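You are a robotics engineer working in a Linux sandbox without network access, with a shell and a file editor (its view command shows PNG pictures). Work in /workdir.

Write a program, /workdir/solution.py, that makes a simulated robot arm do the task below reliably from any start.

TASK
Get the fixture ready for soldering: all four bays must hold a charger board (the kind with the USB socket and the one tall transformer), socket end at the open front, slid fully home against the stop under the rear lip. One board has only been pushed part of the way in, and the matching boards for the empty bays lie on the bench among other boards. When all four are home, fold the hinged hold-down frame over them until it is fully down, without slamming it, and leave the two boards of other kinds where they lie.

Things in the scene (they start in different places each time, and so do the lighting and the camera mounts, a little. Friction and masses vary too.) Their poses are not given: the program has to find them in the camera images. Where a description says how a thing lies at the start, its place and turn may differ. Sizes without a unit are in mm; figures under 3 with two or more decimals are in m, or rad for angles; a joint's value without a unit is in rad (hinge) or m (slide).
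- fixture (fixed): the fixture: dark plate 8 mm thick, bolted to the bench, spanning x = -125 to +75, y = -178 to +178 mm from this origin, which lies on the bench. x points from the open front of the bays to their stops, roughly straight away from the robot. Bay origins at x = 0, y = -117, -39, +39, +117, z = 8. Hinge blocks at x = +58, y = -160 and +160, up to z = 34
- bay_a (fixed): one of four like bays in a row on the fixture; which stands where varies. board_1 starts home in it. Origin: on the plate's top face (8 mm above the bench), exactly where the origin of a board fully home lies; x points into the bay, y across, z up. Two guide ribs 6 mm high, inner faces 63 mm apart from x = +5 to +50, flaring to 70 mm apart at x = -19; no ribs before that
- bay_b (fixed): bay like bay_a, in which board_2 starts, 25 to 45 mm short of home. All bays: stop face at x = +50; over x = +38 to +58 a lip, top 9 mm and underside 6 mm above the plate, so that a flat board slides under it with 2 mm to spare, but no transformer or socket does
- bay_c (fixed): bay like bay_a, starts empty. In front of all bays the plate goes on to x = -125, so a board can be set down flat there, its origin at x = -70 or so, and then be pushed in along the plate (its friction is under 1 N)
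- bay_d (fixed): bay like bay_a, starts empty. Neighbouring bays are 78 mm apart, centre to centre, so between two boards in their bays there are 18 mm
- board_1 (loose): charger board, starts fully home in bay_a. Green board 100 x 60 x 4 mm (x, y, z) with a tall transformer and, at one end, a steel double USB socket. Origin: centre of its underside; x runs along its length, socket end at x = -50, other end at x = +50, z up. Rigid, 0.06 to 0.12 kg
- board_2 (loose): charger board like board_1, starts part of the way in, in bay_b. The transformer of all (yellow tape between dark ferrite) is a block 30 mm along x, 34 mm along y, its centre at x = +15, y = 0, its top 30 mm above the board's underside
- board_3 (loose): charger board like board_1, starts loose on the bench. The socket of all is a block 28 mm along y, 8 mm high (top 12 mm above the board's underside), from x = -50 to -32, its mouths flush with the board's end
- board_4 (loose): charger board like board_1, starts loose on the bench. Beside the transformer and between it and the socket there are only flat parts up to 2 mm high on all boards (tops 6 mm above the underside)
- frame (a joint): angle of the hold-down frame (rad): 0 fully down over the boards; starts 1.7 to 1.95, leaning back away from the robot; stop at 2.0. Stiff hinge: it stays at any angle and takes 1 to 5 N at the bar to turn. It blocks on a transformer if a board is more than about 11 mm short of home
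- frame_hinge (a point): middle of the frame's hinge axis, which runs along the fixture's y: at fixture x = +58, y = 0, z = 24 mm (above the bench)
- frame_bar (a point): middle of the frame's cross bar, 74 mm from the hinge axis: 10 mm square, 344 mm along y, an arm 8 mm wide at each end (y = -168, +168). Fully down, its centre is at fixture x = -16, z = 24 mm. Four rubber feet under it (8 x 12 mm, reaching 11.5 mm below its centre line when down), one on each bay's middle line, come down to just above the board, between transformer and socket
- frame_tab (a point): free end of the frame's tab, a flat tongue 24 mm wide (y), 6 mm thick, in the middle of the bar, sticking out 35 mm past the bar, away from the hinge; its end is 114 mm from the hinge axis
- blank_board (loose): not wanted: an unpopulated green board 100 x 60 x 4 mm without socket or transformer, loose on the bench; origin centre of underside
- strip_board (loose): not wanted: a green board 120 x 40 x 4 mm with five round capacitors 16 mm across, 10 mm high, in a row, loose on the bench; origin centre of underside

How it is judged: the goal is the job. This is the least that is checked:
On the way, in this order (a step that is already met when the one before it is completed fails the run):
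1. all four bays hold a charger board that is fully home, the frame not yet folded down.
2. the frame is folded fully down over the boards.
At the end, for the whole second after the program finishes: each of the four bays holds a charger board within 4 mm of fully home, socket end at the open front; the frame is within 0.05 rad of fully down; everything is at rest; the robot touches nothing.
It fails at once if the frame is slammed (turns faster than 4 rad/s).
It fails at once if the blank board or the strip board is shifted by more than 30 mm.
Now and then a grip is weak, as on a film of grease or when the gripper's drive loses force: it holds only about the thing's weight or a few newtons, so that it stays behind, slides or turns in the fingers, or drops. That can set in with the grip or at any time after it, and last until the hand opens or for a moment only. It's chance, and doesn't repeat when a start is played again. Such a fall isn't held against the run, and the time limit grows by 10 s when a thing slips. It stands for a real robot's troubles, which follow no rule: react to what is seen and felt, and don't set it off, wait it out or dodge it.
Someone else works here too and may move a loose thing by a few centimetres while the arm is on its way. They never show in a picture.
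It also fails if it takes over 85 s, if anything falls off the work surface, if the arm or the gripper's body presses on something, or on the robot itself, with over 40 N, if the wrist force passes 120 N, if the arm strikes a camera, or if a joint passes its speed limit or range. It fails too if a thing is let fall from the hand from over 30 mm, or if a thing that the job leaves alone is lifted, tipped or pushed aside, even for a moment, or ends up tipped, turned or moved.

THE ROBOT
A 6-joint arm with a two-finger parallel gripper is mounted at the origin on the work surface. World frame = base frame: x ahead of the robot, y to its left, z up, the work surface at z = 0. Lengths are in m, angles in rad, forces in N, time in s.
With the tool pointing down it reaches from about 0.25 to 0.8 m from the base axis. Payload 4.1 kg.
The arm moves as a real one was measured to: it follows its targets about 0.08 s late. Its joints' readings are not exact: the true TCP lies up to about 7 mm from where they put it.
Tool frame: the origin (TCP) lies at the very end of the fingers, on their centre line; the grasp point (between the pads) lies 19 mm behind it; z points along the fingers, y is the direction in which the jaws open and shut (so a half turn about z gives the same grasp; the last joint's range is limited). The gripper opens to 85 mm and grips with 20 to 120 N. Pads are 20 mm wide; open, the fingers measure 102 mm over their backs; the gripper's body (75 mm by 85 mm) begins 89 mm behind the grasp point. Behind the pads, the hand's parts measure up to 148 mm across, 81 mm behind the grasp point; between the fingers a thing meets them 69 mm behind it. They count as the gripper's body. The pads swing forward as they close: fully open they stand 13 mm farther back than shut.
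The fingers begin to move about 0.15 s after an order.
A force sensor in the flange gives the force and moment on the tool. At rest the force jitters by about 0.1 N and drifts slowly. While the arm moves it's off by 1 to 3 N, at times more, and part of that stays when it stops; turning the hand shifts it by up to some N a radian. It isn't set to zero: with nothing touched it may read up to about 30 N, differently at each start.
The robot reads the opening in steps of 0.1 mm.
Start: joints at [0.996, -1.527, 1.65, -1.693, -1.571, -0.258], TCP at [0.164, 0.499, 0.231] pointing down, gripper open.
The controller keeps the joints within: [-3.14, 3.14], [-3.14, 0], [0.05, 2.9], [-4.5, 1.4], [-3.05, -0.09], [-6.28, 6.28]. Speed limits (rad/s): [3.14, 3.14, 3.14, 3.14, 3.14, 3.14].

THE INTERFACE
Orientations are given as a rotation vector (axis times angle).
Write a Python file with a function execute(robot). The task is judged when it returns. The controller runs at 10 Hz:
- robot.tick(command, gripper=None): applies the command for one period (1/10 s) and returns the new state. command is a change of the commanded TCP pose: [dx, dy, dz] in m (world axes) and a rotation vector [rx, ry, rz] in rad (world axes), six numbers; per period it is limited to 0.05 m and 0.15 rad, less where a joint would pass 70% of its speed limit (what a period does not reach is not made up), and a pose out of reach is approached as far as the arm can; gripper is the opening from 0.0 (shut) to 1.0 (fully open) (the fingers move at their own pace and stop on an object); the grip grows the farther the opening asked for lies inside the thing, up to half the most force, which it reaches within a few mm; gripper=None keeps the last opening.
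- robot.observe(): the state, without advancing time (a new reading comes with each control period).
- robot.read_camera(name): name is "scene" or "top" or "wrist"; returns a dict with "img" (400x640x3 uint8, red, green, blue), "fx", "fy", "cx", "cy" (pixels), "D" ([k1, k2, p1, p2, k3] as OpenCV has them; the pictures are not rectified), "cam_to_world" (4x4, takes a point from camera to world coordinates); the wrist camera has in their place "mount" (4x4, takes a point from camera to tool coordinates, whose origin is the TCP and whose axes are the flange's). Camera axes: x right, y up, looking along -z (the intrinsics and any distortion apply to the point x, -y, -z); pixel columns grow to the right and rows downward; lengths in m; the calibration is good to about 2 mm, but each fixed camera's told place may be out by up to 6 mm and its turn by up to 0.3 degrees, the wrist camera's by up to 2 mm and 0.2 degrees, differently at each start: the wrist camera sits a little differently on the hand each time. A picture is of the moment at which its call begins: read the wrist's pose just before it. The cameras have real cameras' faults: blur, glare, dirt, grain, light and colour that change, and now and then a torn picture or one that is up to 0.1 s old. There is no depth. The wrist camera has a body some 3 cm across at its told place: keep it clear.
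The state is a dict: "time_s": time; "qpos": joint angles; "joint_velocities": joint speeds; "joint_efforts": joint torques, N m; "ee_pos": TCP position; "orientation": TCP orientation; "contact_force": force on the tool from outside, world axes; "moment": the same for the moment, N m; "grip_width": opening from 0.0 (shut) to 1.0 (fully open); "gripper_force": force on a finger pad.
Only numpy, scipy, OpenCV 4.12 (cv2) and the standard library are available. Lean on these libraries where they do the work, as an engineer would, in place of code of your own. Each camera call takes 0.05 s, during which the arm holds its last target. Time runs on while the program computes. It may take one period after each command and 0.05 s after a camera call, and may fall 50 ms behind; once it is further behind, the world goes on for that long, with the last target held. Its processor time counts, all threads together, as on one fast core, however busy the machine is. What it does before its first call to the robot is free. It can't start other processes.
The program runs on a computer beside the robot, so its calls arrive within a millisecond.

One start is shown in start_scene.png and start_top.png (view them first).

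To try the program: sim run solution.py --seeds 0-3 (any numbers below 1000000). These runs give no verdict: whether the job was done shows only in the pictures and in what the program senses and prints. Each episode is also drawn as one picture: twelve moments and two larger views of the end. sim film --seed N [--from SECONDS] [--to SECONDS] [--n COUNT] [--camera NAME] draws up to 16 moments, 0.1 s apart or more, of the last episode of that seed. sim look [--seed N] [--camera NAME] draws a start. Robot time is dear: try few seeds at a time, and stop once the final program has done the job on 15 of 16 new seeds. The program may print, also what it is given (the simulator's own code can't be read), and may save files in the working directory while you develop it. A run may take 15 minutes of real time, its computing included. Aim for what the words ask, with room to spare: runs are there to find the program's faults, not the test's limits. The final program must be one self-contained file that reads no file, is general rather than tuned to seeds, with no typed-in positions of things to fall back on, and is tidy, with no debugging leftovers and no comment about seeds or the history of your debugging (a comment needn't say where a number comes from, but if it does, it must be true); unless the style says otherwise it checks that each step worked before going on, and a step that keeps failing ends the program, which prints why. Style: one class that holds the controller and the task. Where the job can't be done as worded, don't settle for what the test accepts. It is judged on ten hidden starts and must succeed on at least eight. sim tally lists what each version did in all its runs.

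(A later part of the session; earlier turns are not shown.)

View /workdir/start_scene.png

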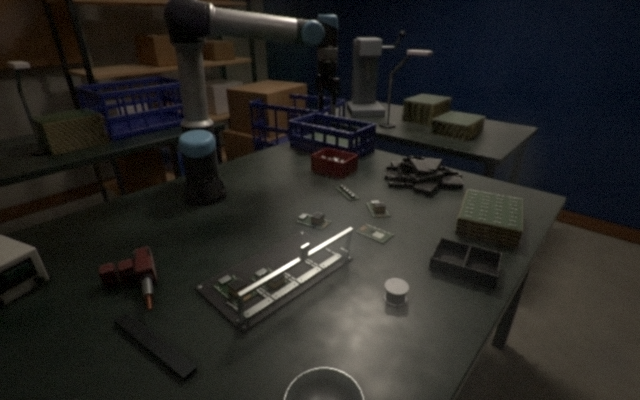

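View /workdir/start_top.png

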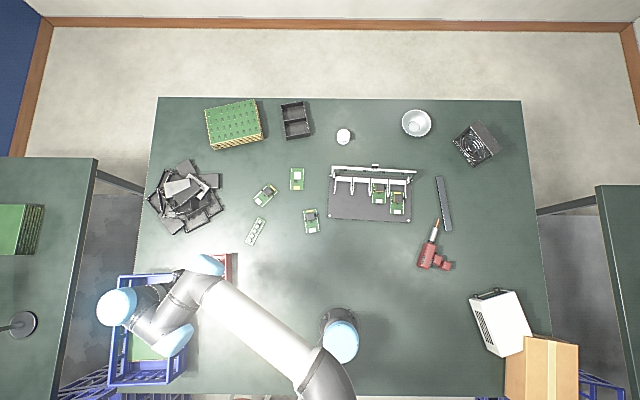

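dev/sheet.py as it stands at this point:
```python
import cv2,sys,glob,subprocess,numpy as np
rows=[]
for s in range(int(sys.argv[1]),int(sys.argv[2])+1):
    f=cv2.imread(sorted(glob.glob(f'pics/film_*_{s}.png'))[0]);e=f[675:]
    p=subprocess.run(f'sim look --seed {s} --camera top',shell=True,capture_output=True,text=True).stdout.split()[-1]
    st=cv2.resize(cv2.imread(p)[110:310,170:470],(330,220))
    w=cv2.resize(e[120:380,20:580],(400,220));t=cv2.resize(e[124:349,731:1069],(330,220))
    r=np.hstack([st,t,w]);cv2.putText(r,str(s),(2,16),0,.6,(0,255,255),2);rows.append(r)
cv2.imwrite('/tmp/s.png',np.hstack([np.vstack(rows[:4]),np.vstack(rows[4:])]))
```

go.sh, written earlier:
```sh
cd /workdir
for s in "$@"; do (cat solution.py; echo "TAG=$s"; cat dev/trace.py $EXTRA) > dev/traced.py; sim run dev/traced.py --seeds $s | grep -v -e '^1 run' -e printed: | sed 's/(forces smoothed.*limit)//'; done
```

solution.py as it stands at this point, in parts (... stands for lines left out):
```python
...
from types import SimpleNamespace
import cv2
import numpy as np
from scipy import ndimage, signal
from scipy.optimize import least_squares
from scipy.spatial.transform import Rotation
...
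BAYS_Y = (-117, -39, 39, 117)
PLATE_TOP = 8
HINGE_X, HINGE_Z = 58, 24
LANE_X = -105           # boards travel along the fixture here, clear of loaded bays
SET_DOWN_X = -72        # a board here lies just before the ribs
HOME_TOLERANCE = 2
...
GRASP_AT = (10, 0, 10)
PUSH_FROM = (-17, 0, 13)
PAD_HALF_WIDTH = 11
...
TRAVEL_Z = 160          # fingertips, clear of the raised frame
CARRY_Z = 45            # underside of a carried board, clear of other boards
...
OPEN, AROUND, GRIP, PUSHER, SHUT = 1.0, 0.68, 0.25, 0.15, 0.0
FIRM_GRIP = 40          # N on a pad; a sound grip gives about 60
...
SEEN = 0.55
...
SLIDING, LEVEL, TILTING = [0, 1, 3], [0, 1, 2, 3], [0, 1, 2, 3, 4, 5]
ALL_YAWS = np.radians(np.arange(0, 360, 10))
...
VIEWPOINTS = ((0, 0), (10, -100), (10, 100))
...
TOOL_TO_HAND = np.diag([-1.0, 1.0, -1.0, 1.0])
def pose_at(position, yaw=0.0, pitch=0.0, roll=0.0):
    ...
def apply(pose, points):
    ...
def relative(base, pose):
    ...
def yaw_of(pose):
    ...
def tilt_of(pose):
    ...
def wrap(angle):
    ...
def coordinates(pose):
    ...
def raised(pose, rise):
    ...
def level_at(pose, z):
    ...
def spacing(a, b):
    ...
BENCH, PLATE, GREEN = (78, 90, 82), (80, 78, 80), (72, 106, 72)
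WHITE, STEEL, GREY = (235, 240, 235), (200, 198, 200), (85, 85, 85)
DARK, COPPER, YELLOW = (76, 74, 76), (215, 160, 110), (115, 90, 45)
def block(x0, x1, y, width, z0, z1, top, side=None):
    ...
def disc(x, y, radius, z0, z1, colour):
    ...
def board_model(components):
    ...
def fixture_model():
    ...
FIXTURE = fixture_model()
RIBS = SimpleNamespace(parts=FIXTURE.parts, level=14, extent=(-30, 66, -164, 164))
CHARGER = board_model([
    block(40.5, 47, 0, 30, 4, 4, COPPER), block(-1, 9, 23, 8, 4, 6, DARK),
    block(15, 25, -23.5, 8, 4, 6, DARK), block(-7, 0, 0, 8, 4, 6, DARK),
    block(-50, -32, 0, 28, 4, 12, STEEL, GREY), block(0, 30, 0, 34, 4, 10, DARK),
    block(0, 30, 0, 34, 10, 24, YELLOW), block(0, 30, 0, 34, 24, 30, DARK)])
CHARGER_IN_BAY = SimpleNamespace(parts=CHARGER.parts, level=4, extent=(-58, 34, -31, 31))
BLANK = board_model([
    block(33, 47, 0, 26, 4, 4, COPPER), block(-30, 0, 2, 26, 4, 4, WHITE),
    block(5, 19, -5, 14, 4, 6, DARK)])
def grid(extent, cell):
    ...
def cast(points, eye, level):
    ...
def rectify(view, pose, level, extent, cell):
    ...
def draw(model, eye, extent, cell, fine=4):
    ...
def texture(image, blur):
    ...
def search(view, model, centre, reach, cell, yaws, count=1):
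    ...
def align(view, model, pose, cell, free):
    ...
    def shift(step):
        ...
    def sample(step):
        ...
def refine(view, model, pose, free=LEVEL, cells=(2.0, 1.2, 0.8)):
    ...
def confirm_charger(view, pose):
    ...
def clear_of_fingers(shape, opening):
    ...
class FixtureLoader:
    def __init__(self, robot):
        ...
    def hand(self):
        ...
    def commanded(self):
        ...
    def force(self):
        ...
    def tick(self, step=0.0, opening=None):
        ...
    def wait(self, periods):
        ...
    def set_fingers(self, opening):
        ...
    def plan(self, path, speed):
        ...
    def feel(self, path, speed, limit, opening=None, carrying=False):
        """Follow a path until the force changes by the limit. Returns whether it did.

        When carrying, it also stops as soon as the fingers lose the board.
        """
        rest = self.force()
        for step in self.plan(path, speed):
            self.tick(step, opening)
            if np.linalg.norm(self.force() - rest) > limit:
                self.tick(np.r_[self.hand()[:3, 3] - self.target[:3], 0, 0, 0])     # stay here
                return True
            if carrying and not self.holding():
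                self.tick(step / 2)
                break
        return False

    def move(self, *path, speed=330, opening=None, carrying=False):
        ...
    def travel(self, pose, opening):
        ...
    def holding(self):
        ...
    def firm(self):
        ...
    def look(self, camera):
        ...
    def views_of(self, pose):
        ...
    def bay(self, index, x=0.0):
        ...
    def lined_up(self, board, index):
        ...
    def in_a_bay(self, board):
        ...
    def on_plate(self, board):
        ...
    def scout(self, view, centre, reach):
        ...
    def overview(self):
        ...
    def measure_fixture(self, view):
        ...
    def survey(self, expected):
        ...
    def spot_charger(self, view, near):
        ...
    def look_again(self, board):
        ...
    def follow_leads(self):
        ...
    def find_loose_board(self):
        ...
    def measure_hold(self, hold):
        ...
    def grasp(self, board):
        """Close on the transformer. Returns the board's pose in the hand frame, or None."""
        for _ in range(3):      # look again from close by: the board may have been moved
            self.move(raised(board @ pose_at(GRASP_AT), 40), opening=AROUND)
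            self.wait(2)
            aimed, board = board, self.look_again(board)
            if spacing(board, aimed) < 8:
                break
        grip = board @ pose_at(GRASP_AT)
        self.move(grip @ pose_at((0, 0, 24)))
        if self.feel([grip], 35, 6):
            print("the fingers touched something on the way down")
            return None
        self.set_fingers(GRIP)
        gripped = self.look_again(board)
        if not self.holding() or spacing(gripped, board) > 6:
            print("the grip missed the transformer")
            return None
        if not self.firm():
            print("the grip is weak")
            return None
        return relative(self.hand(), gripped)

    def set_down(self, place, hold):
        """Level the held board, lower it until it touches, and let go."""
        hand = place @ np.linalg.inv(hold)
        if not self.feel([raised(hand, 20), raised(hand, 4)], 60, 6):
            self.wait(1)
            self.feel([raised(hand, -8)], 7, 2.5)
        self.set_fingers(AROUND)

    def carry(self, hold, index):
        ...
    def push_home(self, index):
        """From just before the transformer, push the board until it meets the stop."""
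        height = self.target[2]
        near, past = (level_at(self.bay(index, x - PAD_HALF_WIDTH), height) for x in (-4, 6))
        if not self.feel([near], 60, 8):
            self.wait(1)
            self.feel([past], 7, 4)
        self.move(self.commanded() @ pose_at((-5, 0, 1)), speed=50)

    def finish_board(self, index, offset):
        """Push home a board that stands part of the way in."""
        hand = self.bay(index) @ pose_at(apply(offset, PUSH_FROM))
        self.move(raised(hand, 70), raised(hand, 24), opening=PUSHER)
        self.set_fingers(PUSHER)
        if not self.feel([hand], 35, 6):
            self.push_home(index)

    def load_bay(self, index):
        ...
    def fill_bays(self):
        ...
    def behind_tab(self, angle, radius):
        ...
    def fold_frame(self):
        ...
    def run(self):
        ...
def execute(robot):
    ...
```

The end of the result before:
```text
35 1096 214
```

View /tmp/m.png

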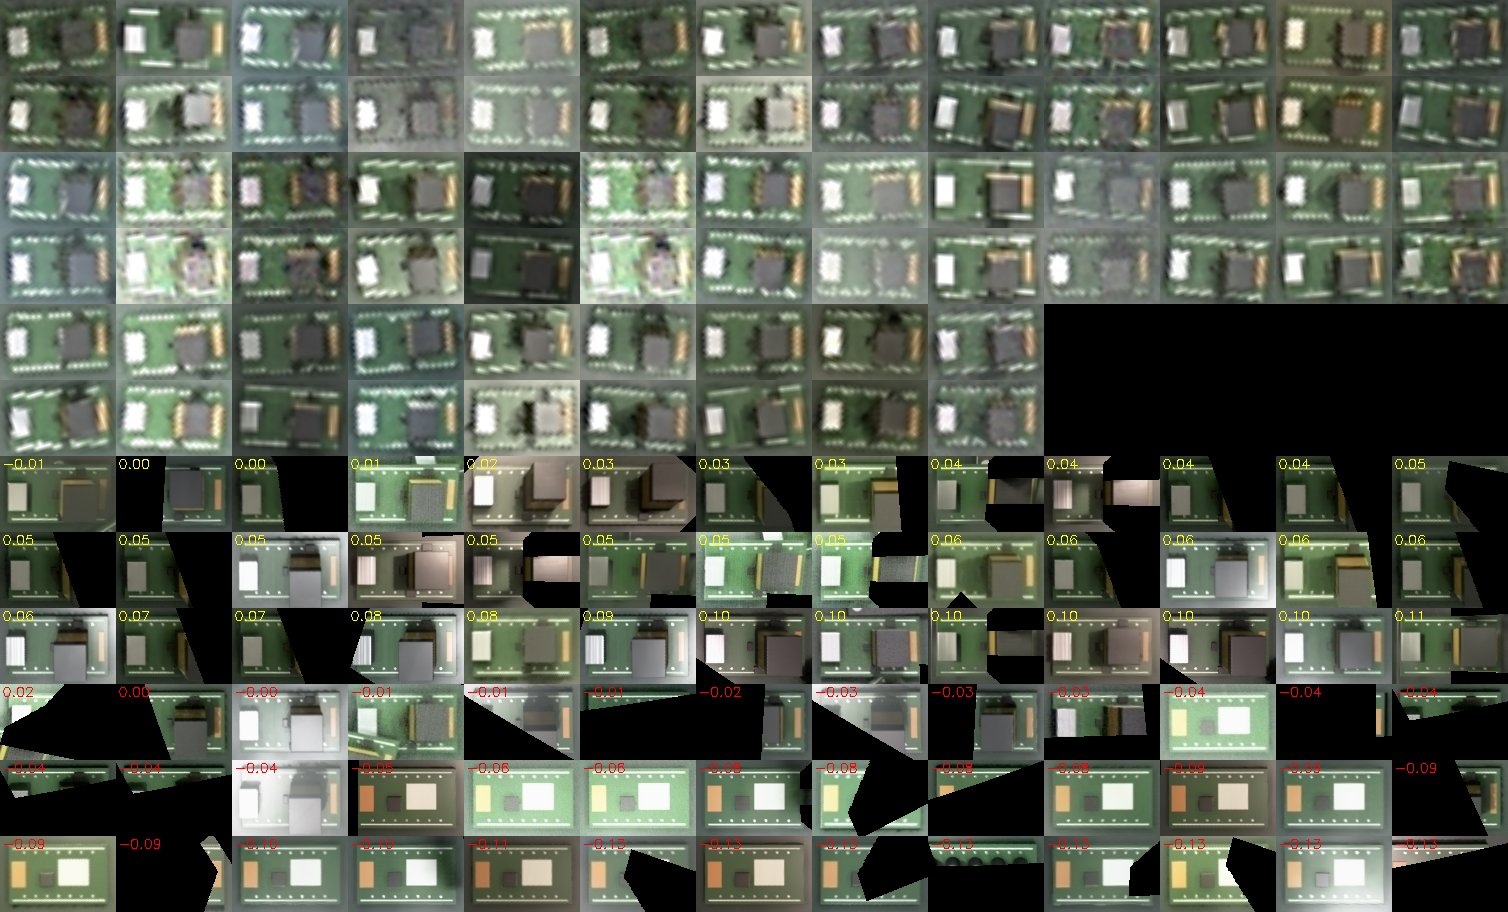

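```bash
cd /workdir; (sim run solution.py --seeds 1005; sim run solution.py --seeds 2000-2007) | sed 's/(forces smoothed.*limit)//' | grep -v -e printed: -e drawn; python3 dev/sheet.py 2000 2007
```

View /tmp/s.png

```text
seed 1005: ran (55.59 s, 2.44 s of it while the program computed)
  peaks : {'wrist_N': 92.57, 'joint_speed': 0.51}
    the grip weakened or the board shifted in it; putting it back
    four boards seen within 1.3 mm of home
    done: the frame is down against its stop
1 run
seed 2000: ran (50.63 s, 2.08 s of it while the program computed)
  peaks : {'wrist_N': 16.35, 'joint_speed': 0.54}; upsets: ['board_3 was moved 18 mm at 4.9 s']
    four boards seen within 0.9 mm of home
    done: the frame is down against its stop
seed 2001: ran (49.82 s, 2.17 s of it while the program computed)
  peaks : {'wrist_N': 13.2, 'joint_speed': 0.57}
    four boards seen within 1.1 mm of home
    done: the frame is down against its stop
seed 2002: ran (49.12 s, 2.07 s of it while the program computed)
  peaks : {'wrist_N': 14.71, 'joint_speed': 0.51}
    four boards seen within 0.9 mm of home
    done: the frame is down against its stop
seed 2003: ran (48.3 s, 1.85 s of it while the program computed)
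  peaks : {'wrist_N': 10.56, 'joint_speed': 0.52}
    four boards seen within 0.7 mm of home
    done: the frame is down against its stop
seed 2004: ran (49.66 s, 2.11 s of it while the program computed)
  peaks : {'wrist_N': 13.73, 'joint_speed': 0.46}; upsets: ['board_3 was moved 35 mm at 2.1 s']
    four boards seen within 1.6 mm of home
    done: the frame is down against its stop
seed 2005: ran (49.72 s, 1.97 s of it while the program computed)
  peaks : {'wrist_N': 15.08, 'joint_speed': 0.5}; upsets: ['board_3 was moved 27 mm at 10.3 s']
    four boards seen within 1.4 mm of home
    done: the frame is down against its stop
seed 2006: ran (47.67 s, 1.82 s of it while the program computed)
  peaks : {'wrist_N': 11.58, 'joint_speed': 0.54}; upsets: ['board_3 was moved 24 mm at 2.0 s']
    four boards seen within 1.2 mm of home
    done: the frame is down against its stop
seed 2007: ran (49.42 s, 2.17 s of it while the program computed)
  peaks : {'wrist_N': 13.98, 'joint_speed': 0.54}; upsets: ['board_3 was moved 34 mm at 1.5 s']
    four boards seen within 0.8 mm of home
    done: the frame is down against its stop
8 run
```

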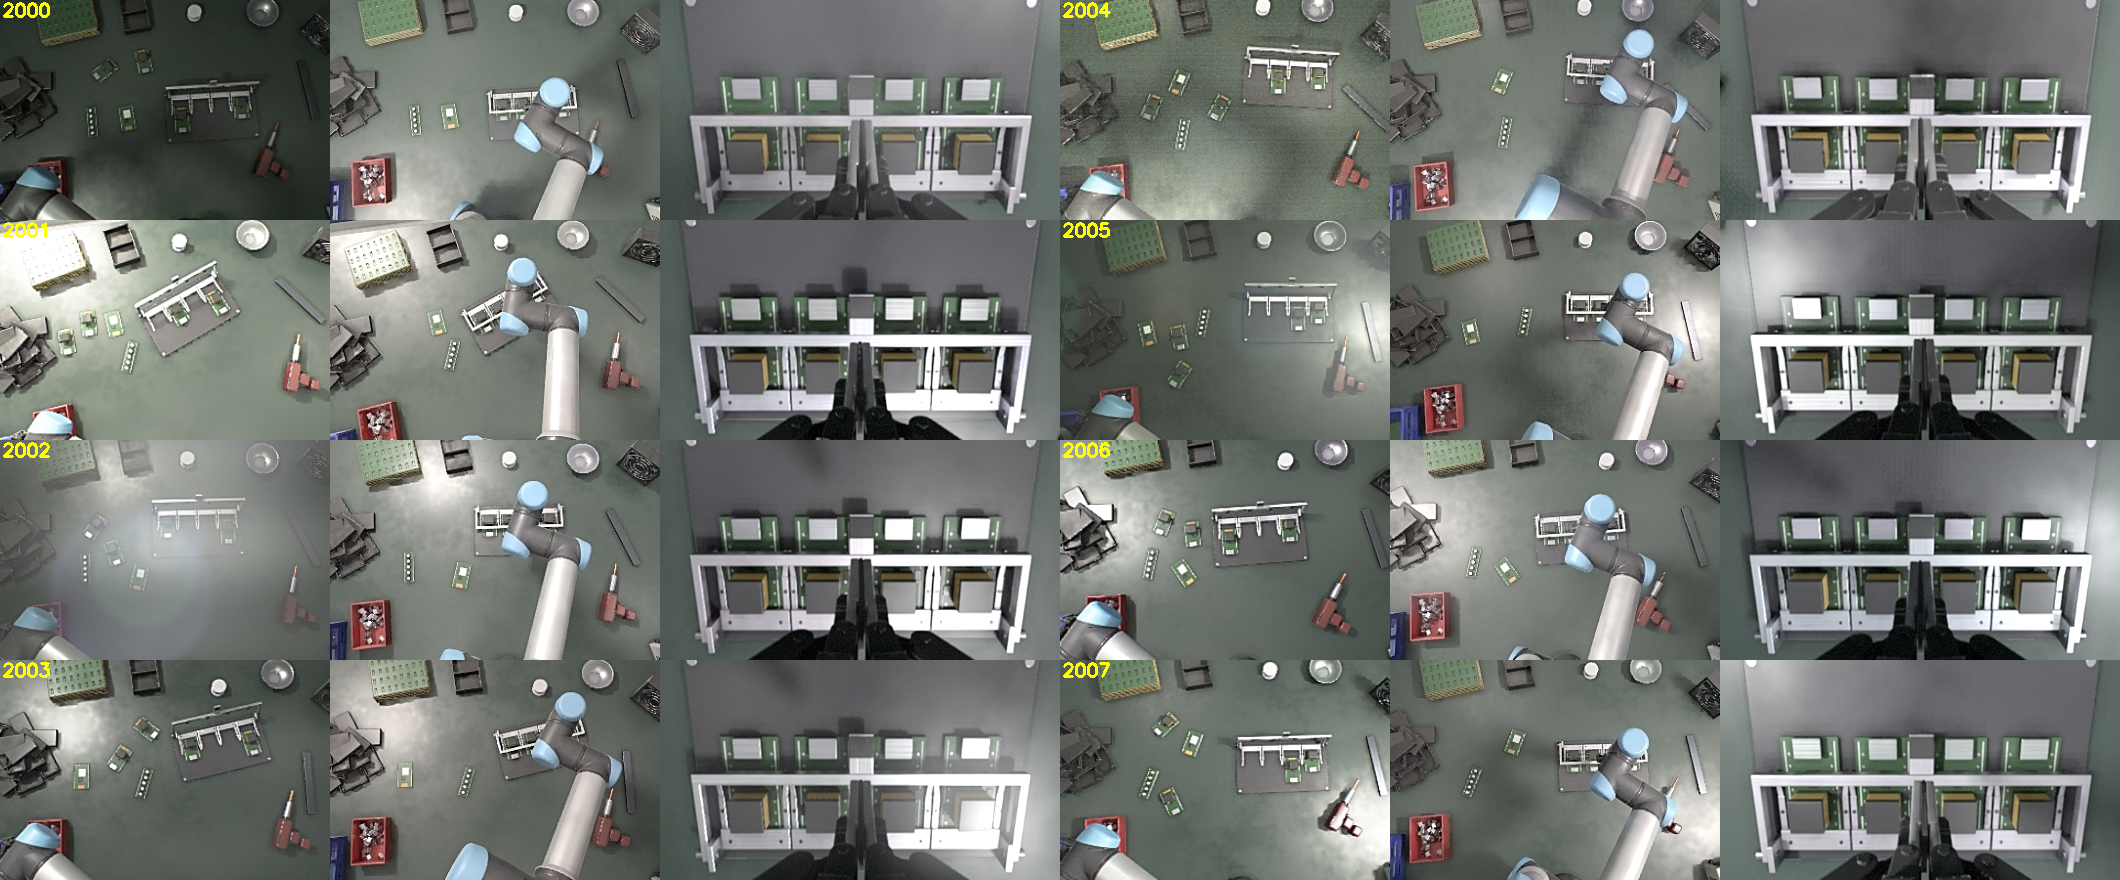

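```bash
cd /workdir; sim film --seed 1005 --from 12.5 --to 18.5 --n 16 --camera wrist; sim film --seed 1005 --from 28.5 --to 34.5 --n 16 --camera wrist; ls -t pics/part* | head -2 | { read a; read b; cp $b /tmp/p1.png; cp $a /tmp/p2.png; }
```

View /tmp/p1.png

View /tmp/p2.png

```text
picture: /workdir/pics/part_1_1005.png
picture: /workdir/pics/part_2_1005.png
```

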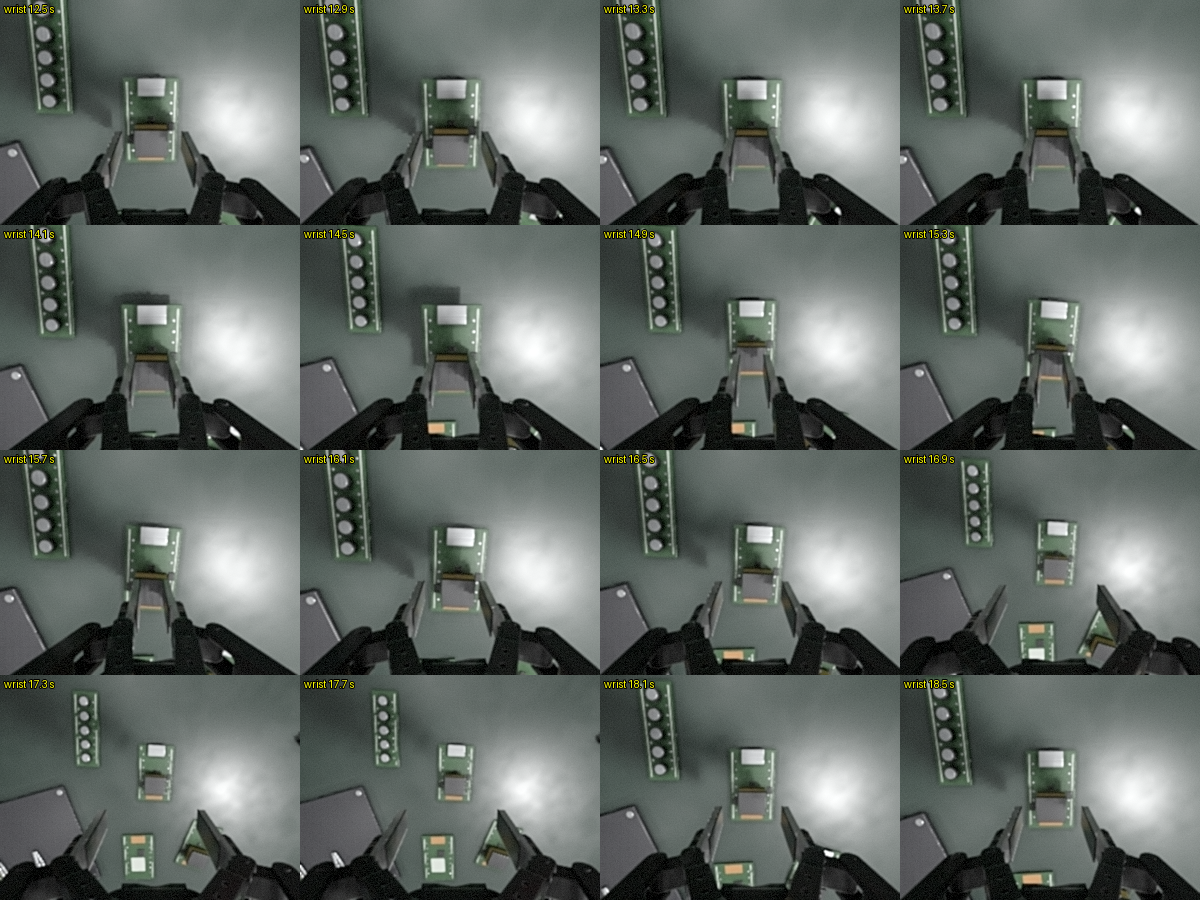

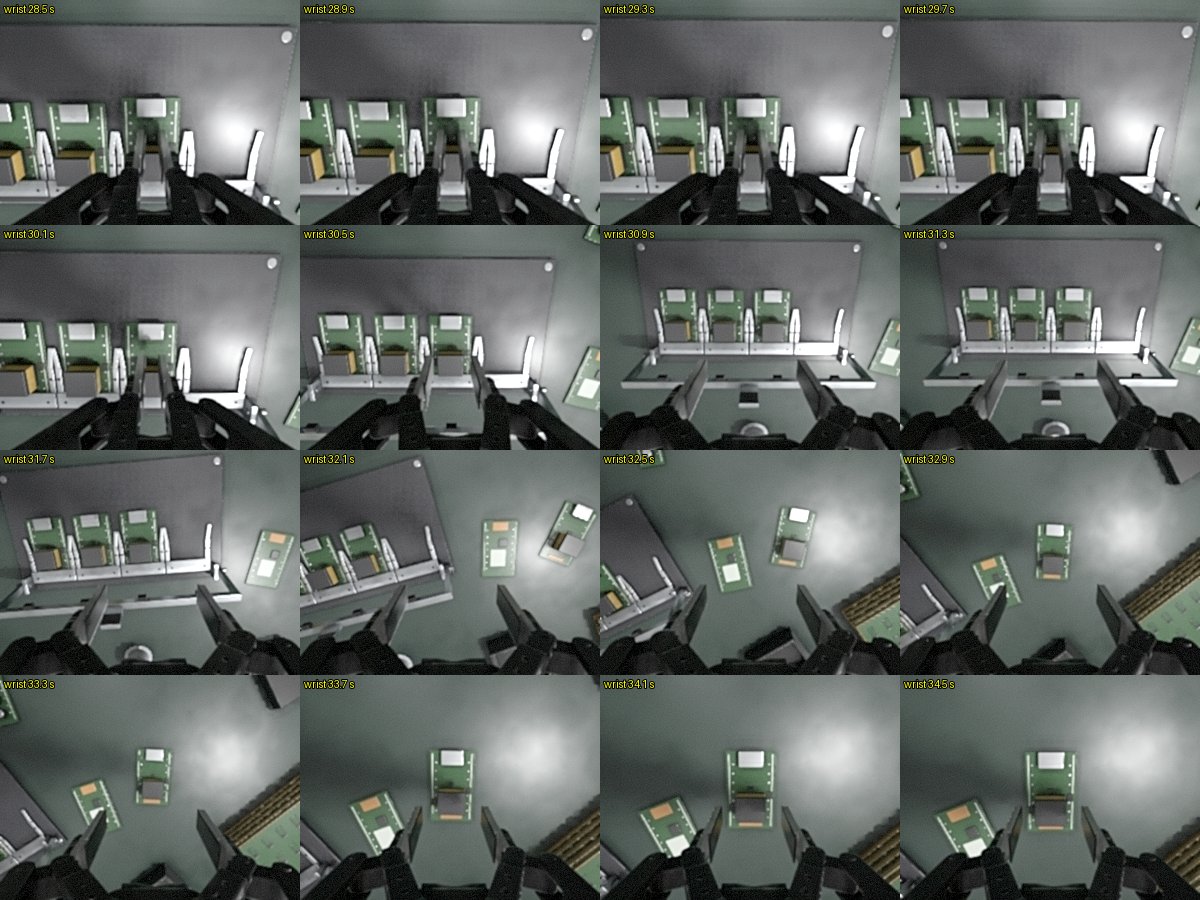

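```bash
cd /workdir; python3 - <<'E'
s=open('solution.py').read()
def rep(a,b):
    global s
    assert s.count(a)==1,(s.count(a),a); s=s.replace(a,b)
rep('''                self.tick(step / 2)
''','')
rep('''        if not self.feel([raised(hand, 20), raised(hand, 4)], 60, 6):
            self.wait(1)
            self.feel([raised(hand, -8)], 7, 2.5)
''','''        touched = self.feel([raised(hand, 20), raised(hand, 4)], 28, 5, carrying=True)
        if not touched and self.holding():
            self.wait(1)
            self.feel([raised(hand, -8)], 7, 2.5, carrying=True)
        if not self.holding():
            print("the board slipped out while being set down")
''')
rep('self.feel([near], 60, 8)','self.feel([near], 40, 8)')
rep('self.feel([grip], 35, 6)','self.feel([grip], 28, 5)')
rep('self.feel([hand], 35, 6)','self.feel([hand], 28, 5)')
open('solution.py','w').write(s)
E
cat > dev/inject5.py <<'E'

# fault injection for development: lose the board while it is being lowered
_sd=FixtureLoader.set_down;_tick=FixtureLoader.tick;_firm=FixtureLoader.firm;ST={'t':None,'c':0,'f':0}
def firm(self):
    ST['f']+=1;return _firm(self) and ST['f']!=2
def sd(self,*a):
    ST['t']=0;ST['c']+=1;_sd(self,*a);ST['t']=None
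def tick(self,step=0.0,opening=None):
    if ST['t'] is not None:
        ST['t']+=1
        if (ST['c'],ST['t']) in ((1,1),(2,3)): opening=.5
        if (ST['c'],ST['t']) in ((1,2),(2,4)): opening=GRIP
    return _tick(self,step,opening)
FixtureLoader.set_down=sd;FixtureLoader.tick=tick;FixtureLoader.firm=firm
E
EXTRA=dev/inject5.py bash dev/go.sh 36; grep 'feel v 28' data/log36.txt
```

```text
seed 36: ran (68.35 s, 2.8 s of it while the program computed)
  peaks : {'wrist_N': 22.12, 'joint_speed': 0.55}
    the grip weakened or the board shifted in it; putting it back
    the board slipped out while being set down
    the board slipped out while being set down
    four boards seen within 1.0 mm of home
    done: the frame is down against its stop
     59.7 SURVEY 0:(-0.1 0.0 0.0|-0.1 0.0 0.0) 1:(-1.0 0.1 0.0|-0.2 0.0 0.0) 2:(0.0 -0.8 0.0|0.2 0.0 0.0) 3:(0.1 0.0 0.0|0.0 0.0 0.0) w1.000 g0
     66.2   feel v 5 lim 7 True at (-38.8 -0.1 28.8|0.0 -0.0 -0.0) peak 21.2
seed 36 drawn, picture: /workdir/pics/film_54_36.png
  5.3   feel v 28 lim 5 False at (-53.9 117.0 22.9|-0.0 0.0 -0.0) peak 0.9
 13.3   feel v 28 lim 5 False at (4.1 281.8 11.6|33.8 0.0 0.0) peak 1.1
 15.6   feel v 28 lim 5 False at (4.1 281.7 45.7|33.7 0.0 0.0) peak 1.7
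 19.6   feel v 28 lim 5 False at (4.1 281.5 11.6|30.2 0.0 0.0) peak 1.2
 24.8   feel v 28 lim 5 False at (-62.3 -117.9 41.6|-0.2 -0.1 -0.0) peak 2.1
 30.7   feel v 28 lim 5 False at (-62.4 -118.0 18.6|-4.5 0.0 0.0) peak 1.1
 34.9   feel v 28 lim 5 False at (-62.1 -117.7 24.4|-0.1 -0.1 -0.1) peak 1.4
 46.7   feel v 28 lim 5 False at (92.6 441.1 11.7|16.0 -0.0 -0.0) peak 1.9
 52.8   feel v 28 lim 5 False at (-62.1 37.9 23.9|-0.5 -0.1 0.0) peak 1.6
```

```bash
cd /workdir; sim run solution.py --seeds 3000-3007 | sed 's/(forces smoothed.*limit)//' | grep -v -e printed: -e drawn; python3 dev/sheet.py 3000 3007
```

View /tmp/s.png

```text
seed 3000: ran (54.13 s, 2.27 s of it while the program computed)
  peaks : {'wrist_N': 14.48, 'joint_speed': 0.45}; upsets: ['board_3 was moved 17 mm at 1.9 s']
    four boards seen within 1.0 mm of home
    done: the frame is down against its stop
seed 3001: ran (63.48 s, 3.13 s of it while the program computed)
  peaks : {'wrist_N': 14.05, 'joint_speed': 0.53}
    four boards seen within 1.3 mm of home
    done: the frame is down against its stop
seed 3002: ran (60.47 s, 2.52 s of it while the program computed)
  peaks : {'wrist_N': 13.15, 'joint_speed': 0.48}
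    the grip weakened or the board shifted in it; putting it back
    four boards seen within 1.3 mm of home
    done: the frame is down against its stop
seed 3003: ran (57.76 s, 2.66 s of it while the program computed)
  peaks : {'wrist_N': 15.55, 'joint_speed': 0.47}
    the board slipped out while being lifted
    four boards seen within 0.9 mm of home
    done: the frame is down against its stop
seed 3004: ran (58.78 s, 2.58 s of it while the program computed)
  peaks : {'wrist_N': 20.0, 'joint_speed': 0.56}
    the board slipped out while being lifted
    four boards seen within 1.2 mm of home
    done: the frame is down against its stop
seed 3005: ran (52.58 s, 2.03 s of it while the program computed)
  peaks : {'wrist_N': 16.08, 'joint_speed': 0.52}; upsets: ['board_3 was moved 35 mm at 9.9 s']
    four boards seen within 1.0 mm of home
    done: the frame is down against its stop
seed 3006: ran (54.84 s, 2.39 s of it while the program computed)
  peaks : {'wrist_N': 20.71, 'joint_speed': 0.55}; upsets: ['board_3 was moved 27 mm at 29.2 s']
    four boards seen within 0.8 mm of home
    done: the frame is down against its stop
seed 3007: ran (53.97 s, 2.22 s of it while the program computed)
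  peaks : {'wrist_N': 15.75, 'joint_speed': 0.53}; upsets: ['board_3 was moved 22 mm at 12.0 s']
    four boards seen within 0.8 mm of home
    done: the frame is down against its stop
8 run
```

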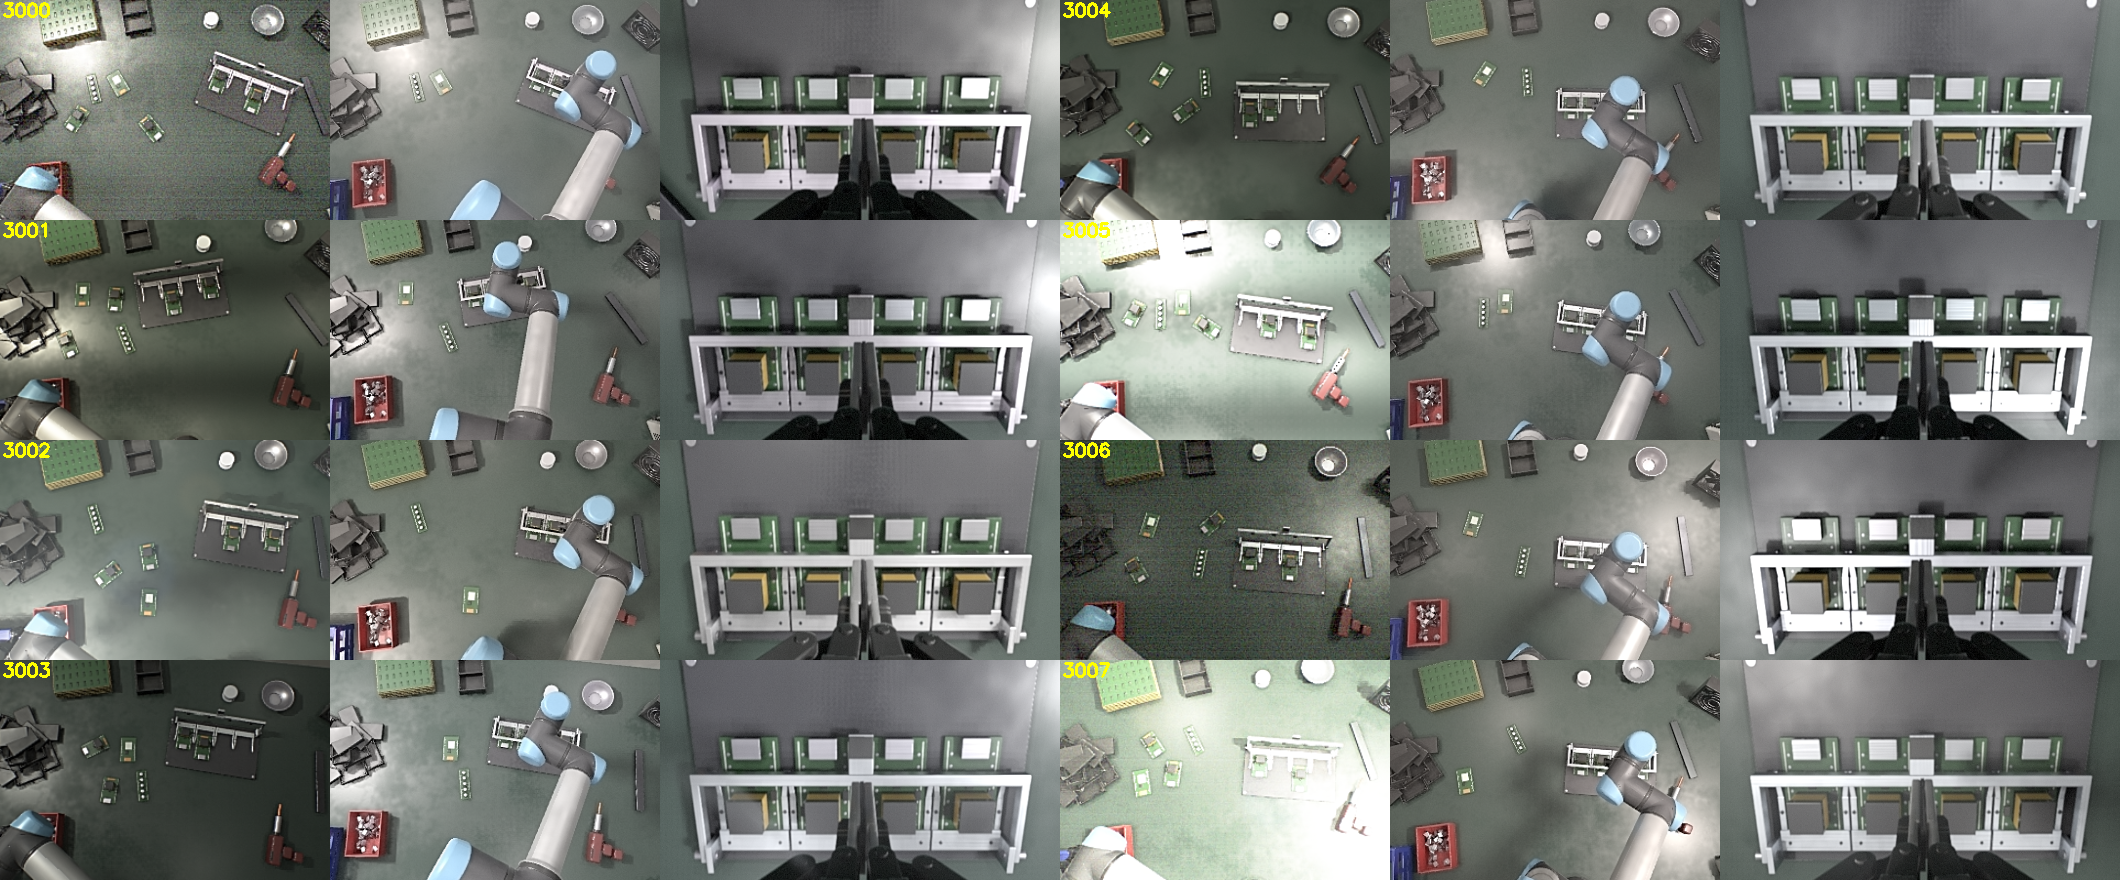

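```bash
cd /workdir; cp $(sim film --seed 3001 --from 25 --to 43 --n 16 --camera wrist | awk '{print $NF}') /tmp/p1.png
```

View /tmp/p1.png

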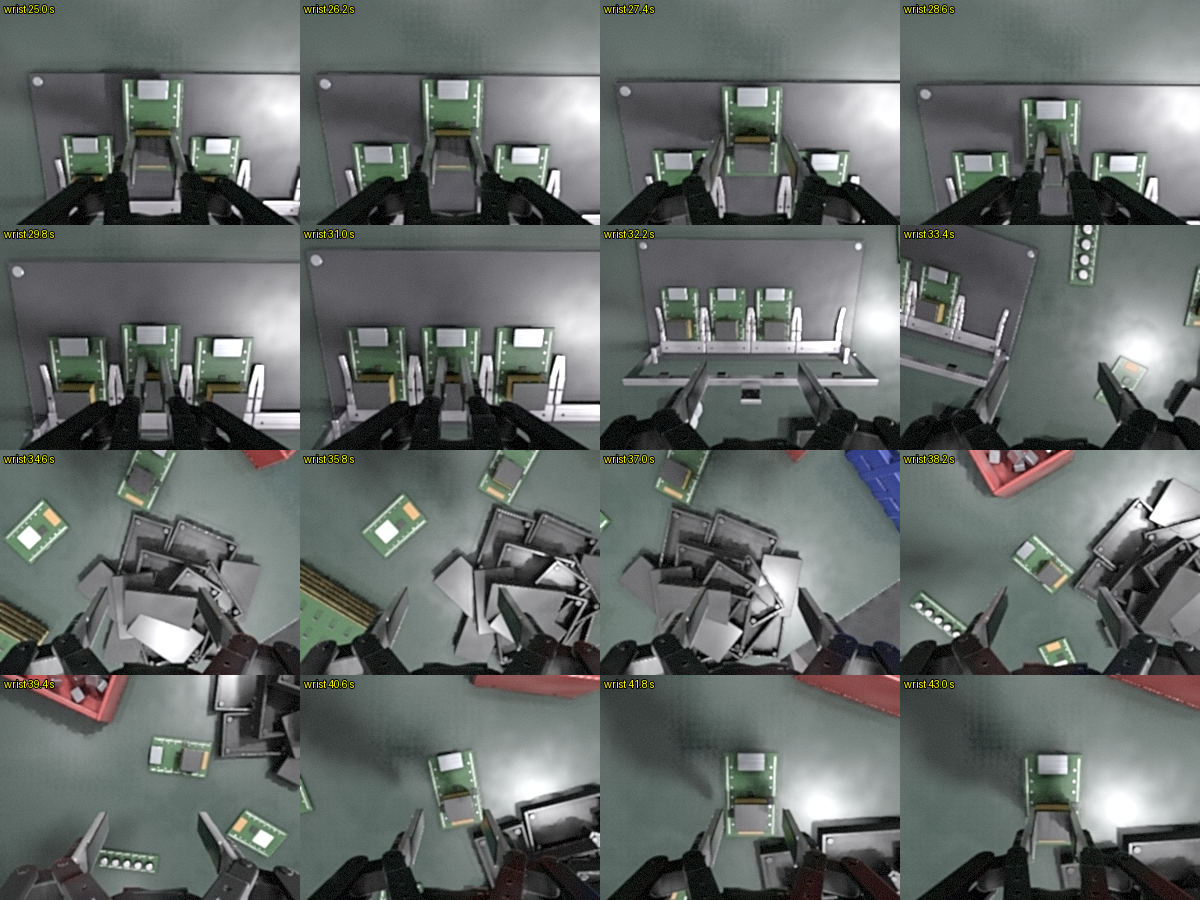

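```bash
cd /workdir; cp $(sim film --seed 3001 --from 8 --to 23 --n 16 --camera wrist | awk '{print $NF}') /tmp/p1.png; sim run solution.py --seeds 3008-3015 | sed 's/(forces smoothed.*limit)//' | grep -v -e printed: -e drawn; python3 dev/sheet.py 3008 3015; sim tally | tail -8; awk 'length>100' solution.py; grep -n -i -E 'seed|open\(|pickle' solution.py
```

View /tmp/s.png

View /tmp/p1.png

```text
seed 3008: ran (52.62 s, 2.47 s of it while the program computed)
  peaks : {'wrist_N': 12.53, 'joint_speed': 0.51}; upsets: ['board_3 was moved 26 mm at 2.5 s']
    four boards seen within 1.2 mm of home
    done: the frame is down against its stop
seed 3009: ran (51.05 s, 2.1 s of it while the program computed)
  peaks : {'wrist_N': 11.4, 'joint_speed': 0.51}; upsets: ['board_3 was moved 21 mm at 2.0 s']
    four boards seen within 1.2 mm of home
    done: the frame is down against its stop
seed 3010: ran (51.85 s, 2.3 s of it while the program computed)
  peaks : {'wrist_N': 15.68, 'joint_speed': 0.51}; upsets: ['board_3 was moved 18 mm at 2.2 s']
    four boards seen within 1.2 mm of home
    done: the frame is down against its stop
seed 3011: ran (52.69 s, 2.14 s of it while the program computed)
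  peaks : {'wrist_N': 12.91, 'joint_speed': 0.54}; upsets: ['board_3 was moved 27 mm at 1.5 s']
    four boards seen within 0.9 mm of home
    done: the frame is down against its stop
seed 3012: ran (53.46 s, 2.31 s of it while the program computed)
  peaks : {'wrist_N': 15.97, 'joint_speed': 0.52}
    four boards seen within 0.8 mm of home
    done: the frame is down against its stop
seed 3013: ran (61.03 s, 2.83 s of it while the program computed)
  peaks : {'wrist_N': 15.31, 'joint_speed': 0.47}
    the board slipped out while being lifted
    four boards seen within 1.0 mm of home
    done: the frame is down against its stop
seed 3014: ran (53.22 s, 2.27 s of it while the program computed)
  peaks : {'wrist_N': 12.89, 'joint_speed': 0.52}; upsets: ['board_3 was moved 22 mm at 2.0 s']
    four boards seen within 1.1 mm of home
    done: the frame is down against its stop
seed 3015: ran (52.31 s, 2.16 s of it while the program computed)
  peaks : {'wrist_N': 17.38, 'joint_speed': 0.51}; upsets: ['board_3 was moved 17 mm at 9.3 s']
    four boards seen within 0.9 mm of home
    done: the frame is down against its stop
8 run
version 12, dev/traced.py: 1 runs, on seeds 33; peak wrist force 21 N, highest fall 31 mm, largest shift of a thing to be left alone 0 mm
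version 13, dev/traced.py: 1 runs, on seeds 34; peak wrist force 13 N, highest fall 0 mm, largest shift of a thing to be left alone 0 mm
version 14, dev/traced.py: 1 runs, on seeds 35; peak wrist force 16 N, highest fall 12 mm, largest shift of a thing to be left alone 0 mm
version 15, solution.py: 8 runs, on seeds 1000-1007; peak wrist force 18 N, highest fall 0 mm, largest shift of a thing to be left alone 0 mm
version 16, dev/traced.py: 1 runs, on seeds 1005; peak wrist force 15 N, highest fall 0 mm, largest shift of a thing to be left alone 0 mm
version 17, solution.py: 9 runs, on seeds 1005,2000-2007; peak wrist force 93 N, highest fall 17 mm, largest shift of a thing to be left alone 0 mm
version 18, dev/traced.py: 1 runs, on seeds 36; peak wrist force 22 N, highest fall 25 mm, largest shift of a thing to be left alone 0 mm
version 19, solution.py as it stands: 16 runs, on seeds 3000-3015; peak wrist force 21 N, highest fall 0 mm, largest shift of a thing to be left alone 0 mm
```

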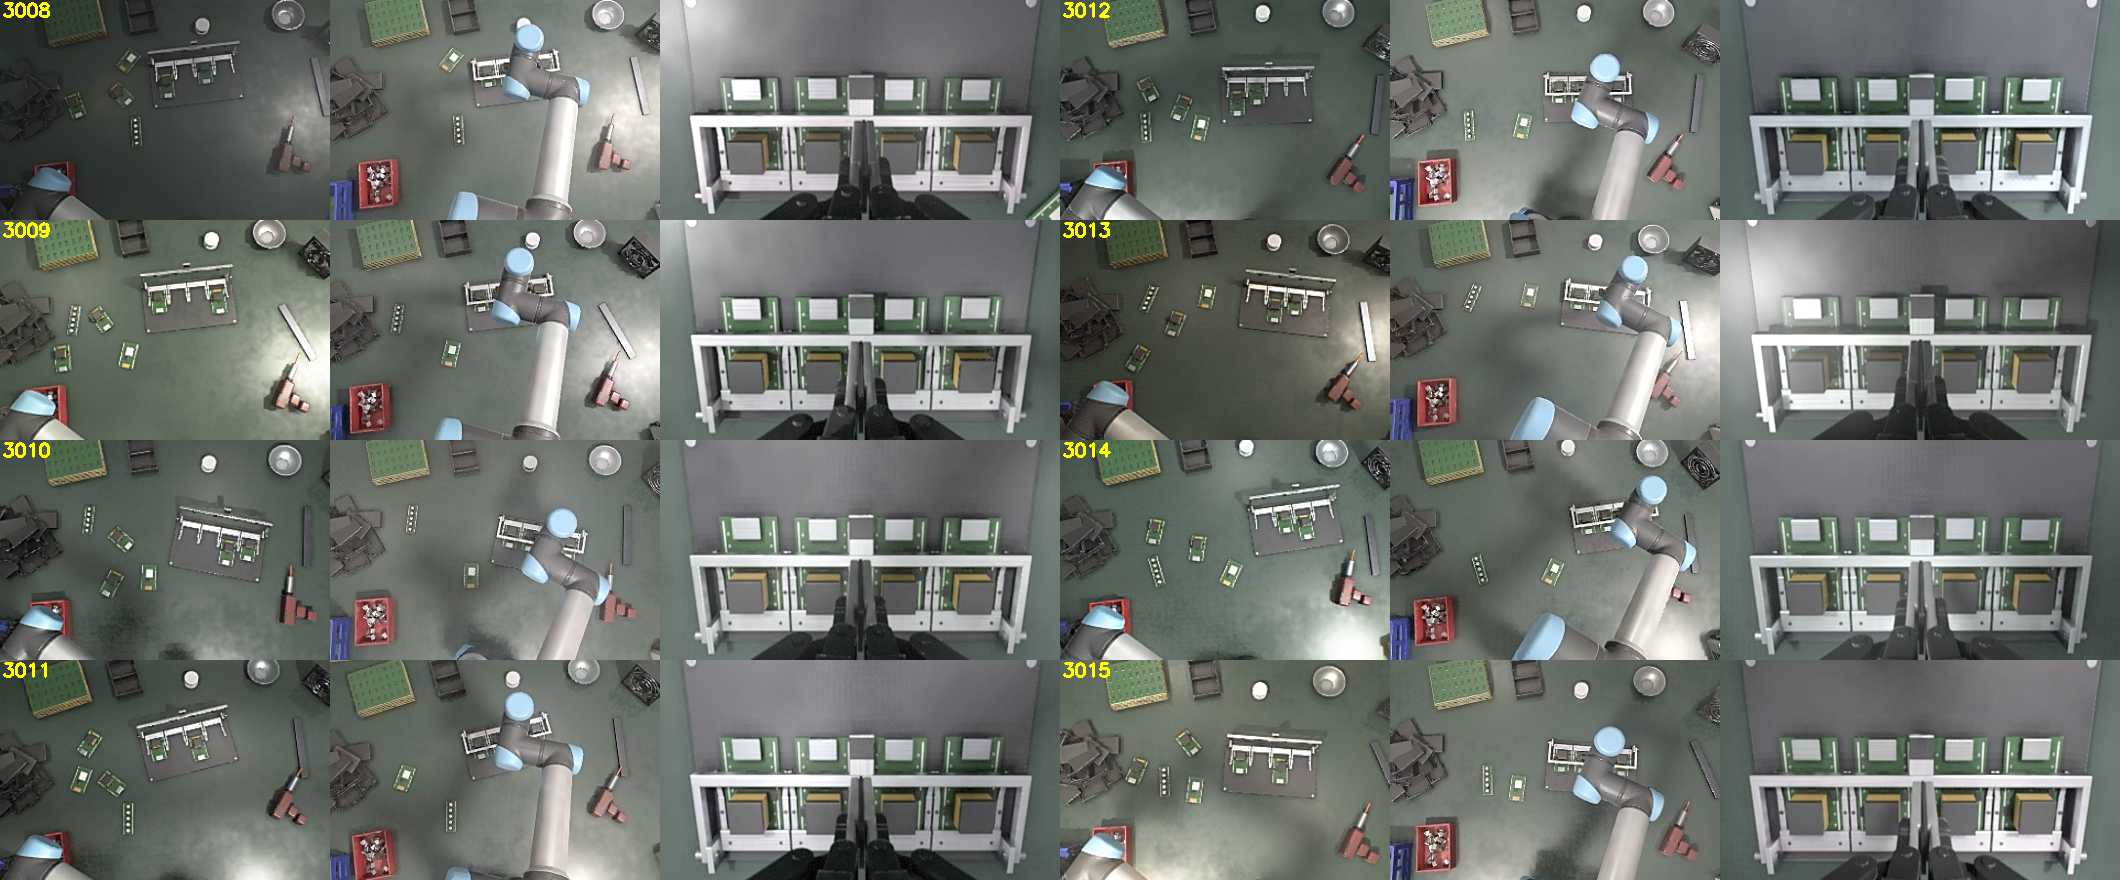

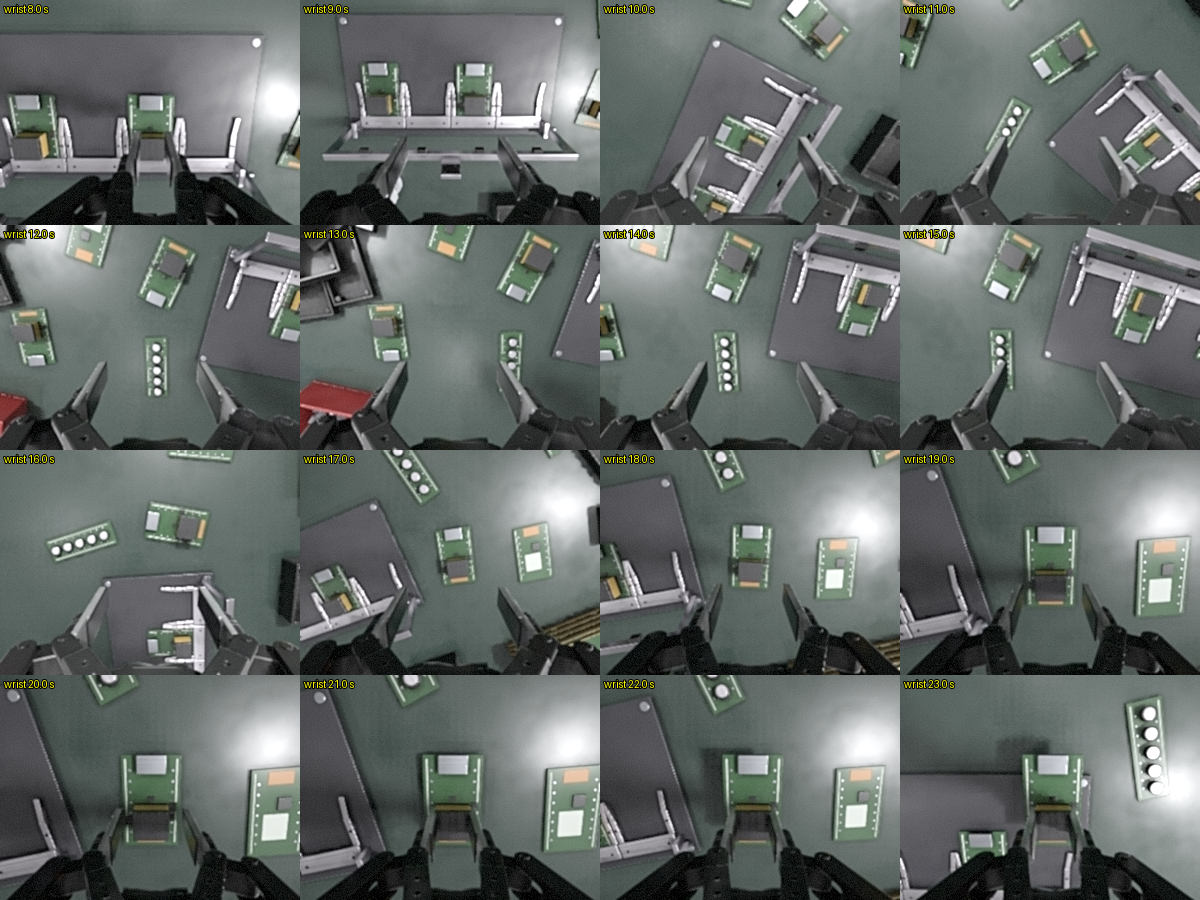

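```bash
cd /workdir; sim tally
```

```text
versions 1-7: 28 runs
version 8, dev/traced.py: 1 runs, on seeds 21; peak wrist force 20 N, highest fall 0 mm, largest shift of a thing to be left alone 0 mm
version 9, dev/traced.py: 1 runs, on seeds 25; peak wrist force 23 N, highest fall 0 mm, largest shift of a thing to be left alone 0 mm
version 10, dev/traced.py: 1 runs, on seeds 30; peak wrist force 16 N, highest fall 23 mm, largest shift of a thing to be left alone 1 mm
version 11, dev/traced.py: 1 runs, on seeds 31; peak wrist force 16 N, highest fall 28 mm, largest shift of a thing to be left alone 4 mm
version 12, dev/traced.py: 1 runs, on seeds 33; peak wrist force 21 N, highest fall 31 mm, largest shift of a thing to be left alone 0 mm
version 13, dev/traced.py: 1 runs, on seeds 34; peak wrist force 13 N, highest fall 0 mm, largest shift of a thing to be left alone 0 mm
version 14, dev/traced.py: 1 runs, on seeds 35; peak wrist force 16 N, highest fall 12 mm, largest shift of a thing to be left alone 0 mm
version 15, solution.py: 8 runs, on seeds 1000-1007; peak wrist force 18 N, highest fall 0 mm, largest shift of a thing to be left alone 0 mm
version 16, dev/traced.py: 1 runs, on seeds 1005; peak wrist force 15 N, highest fall 0 mm, largest shift of a thing to be left alone 0 mm
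version 17, solution.py: 9 runs, on seeds 1005,2000-2007; peak wrist force 93 N, highest fall 17 mm, largest shift of a thing to be left alone 0 mm
version 18, dev/traced.py: 1 runs, on seeds 36; peak wrist force 22 N, highest fall 25 mm, largest shift of a thing to be left alone 0 mm
version 19, solution.py as it stands: 16 runs, on seeds 3000-3015; peak wrist force 21 N, highest fall 0 mm, largest shift of a thing to be left alone 0 mm
```

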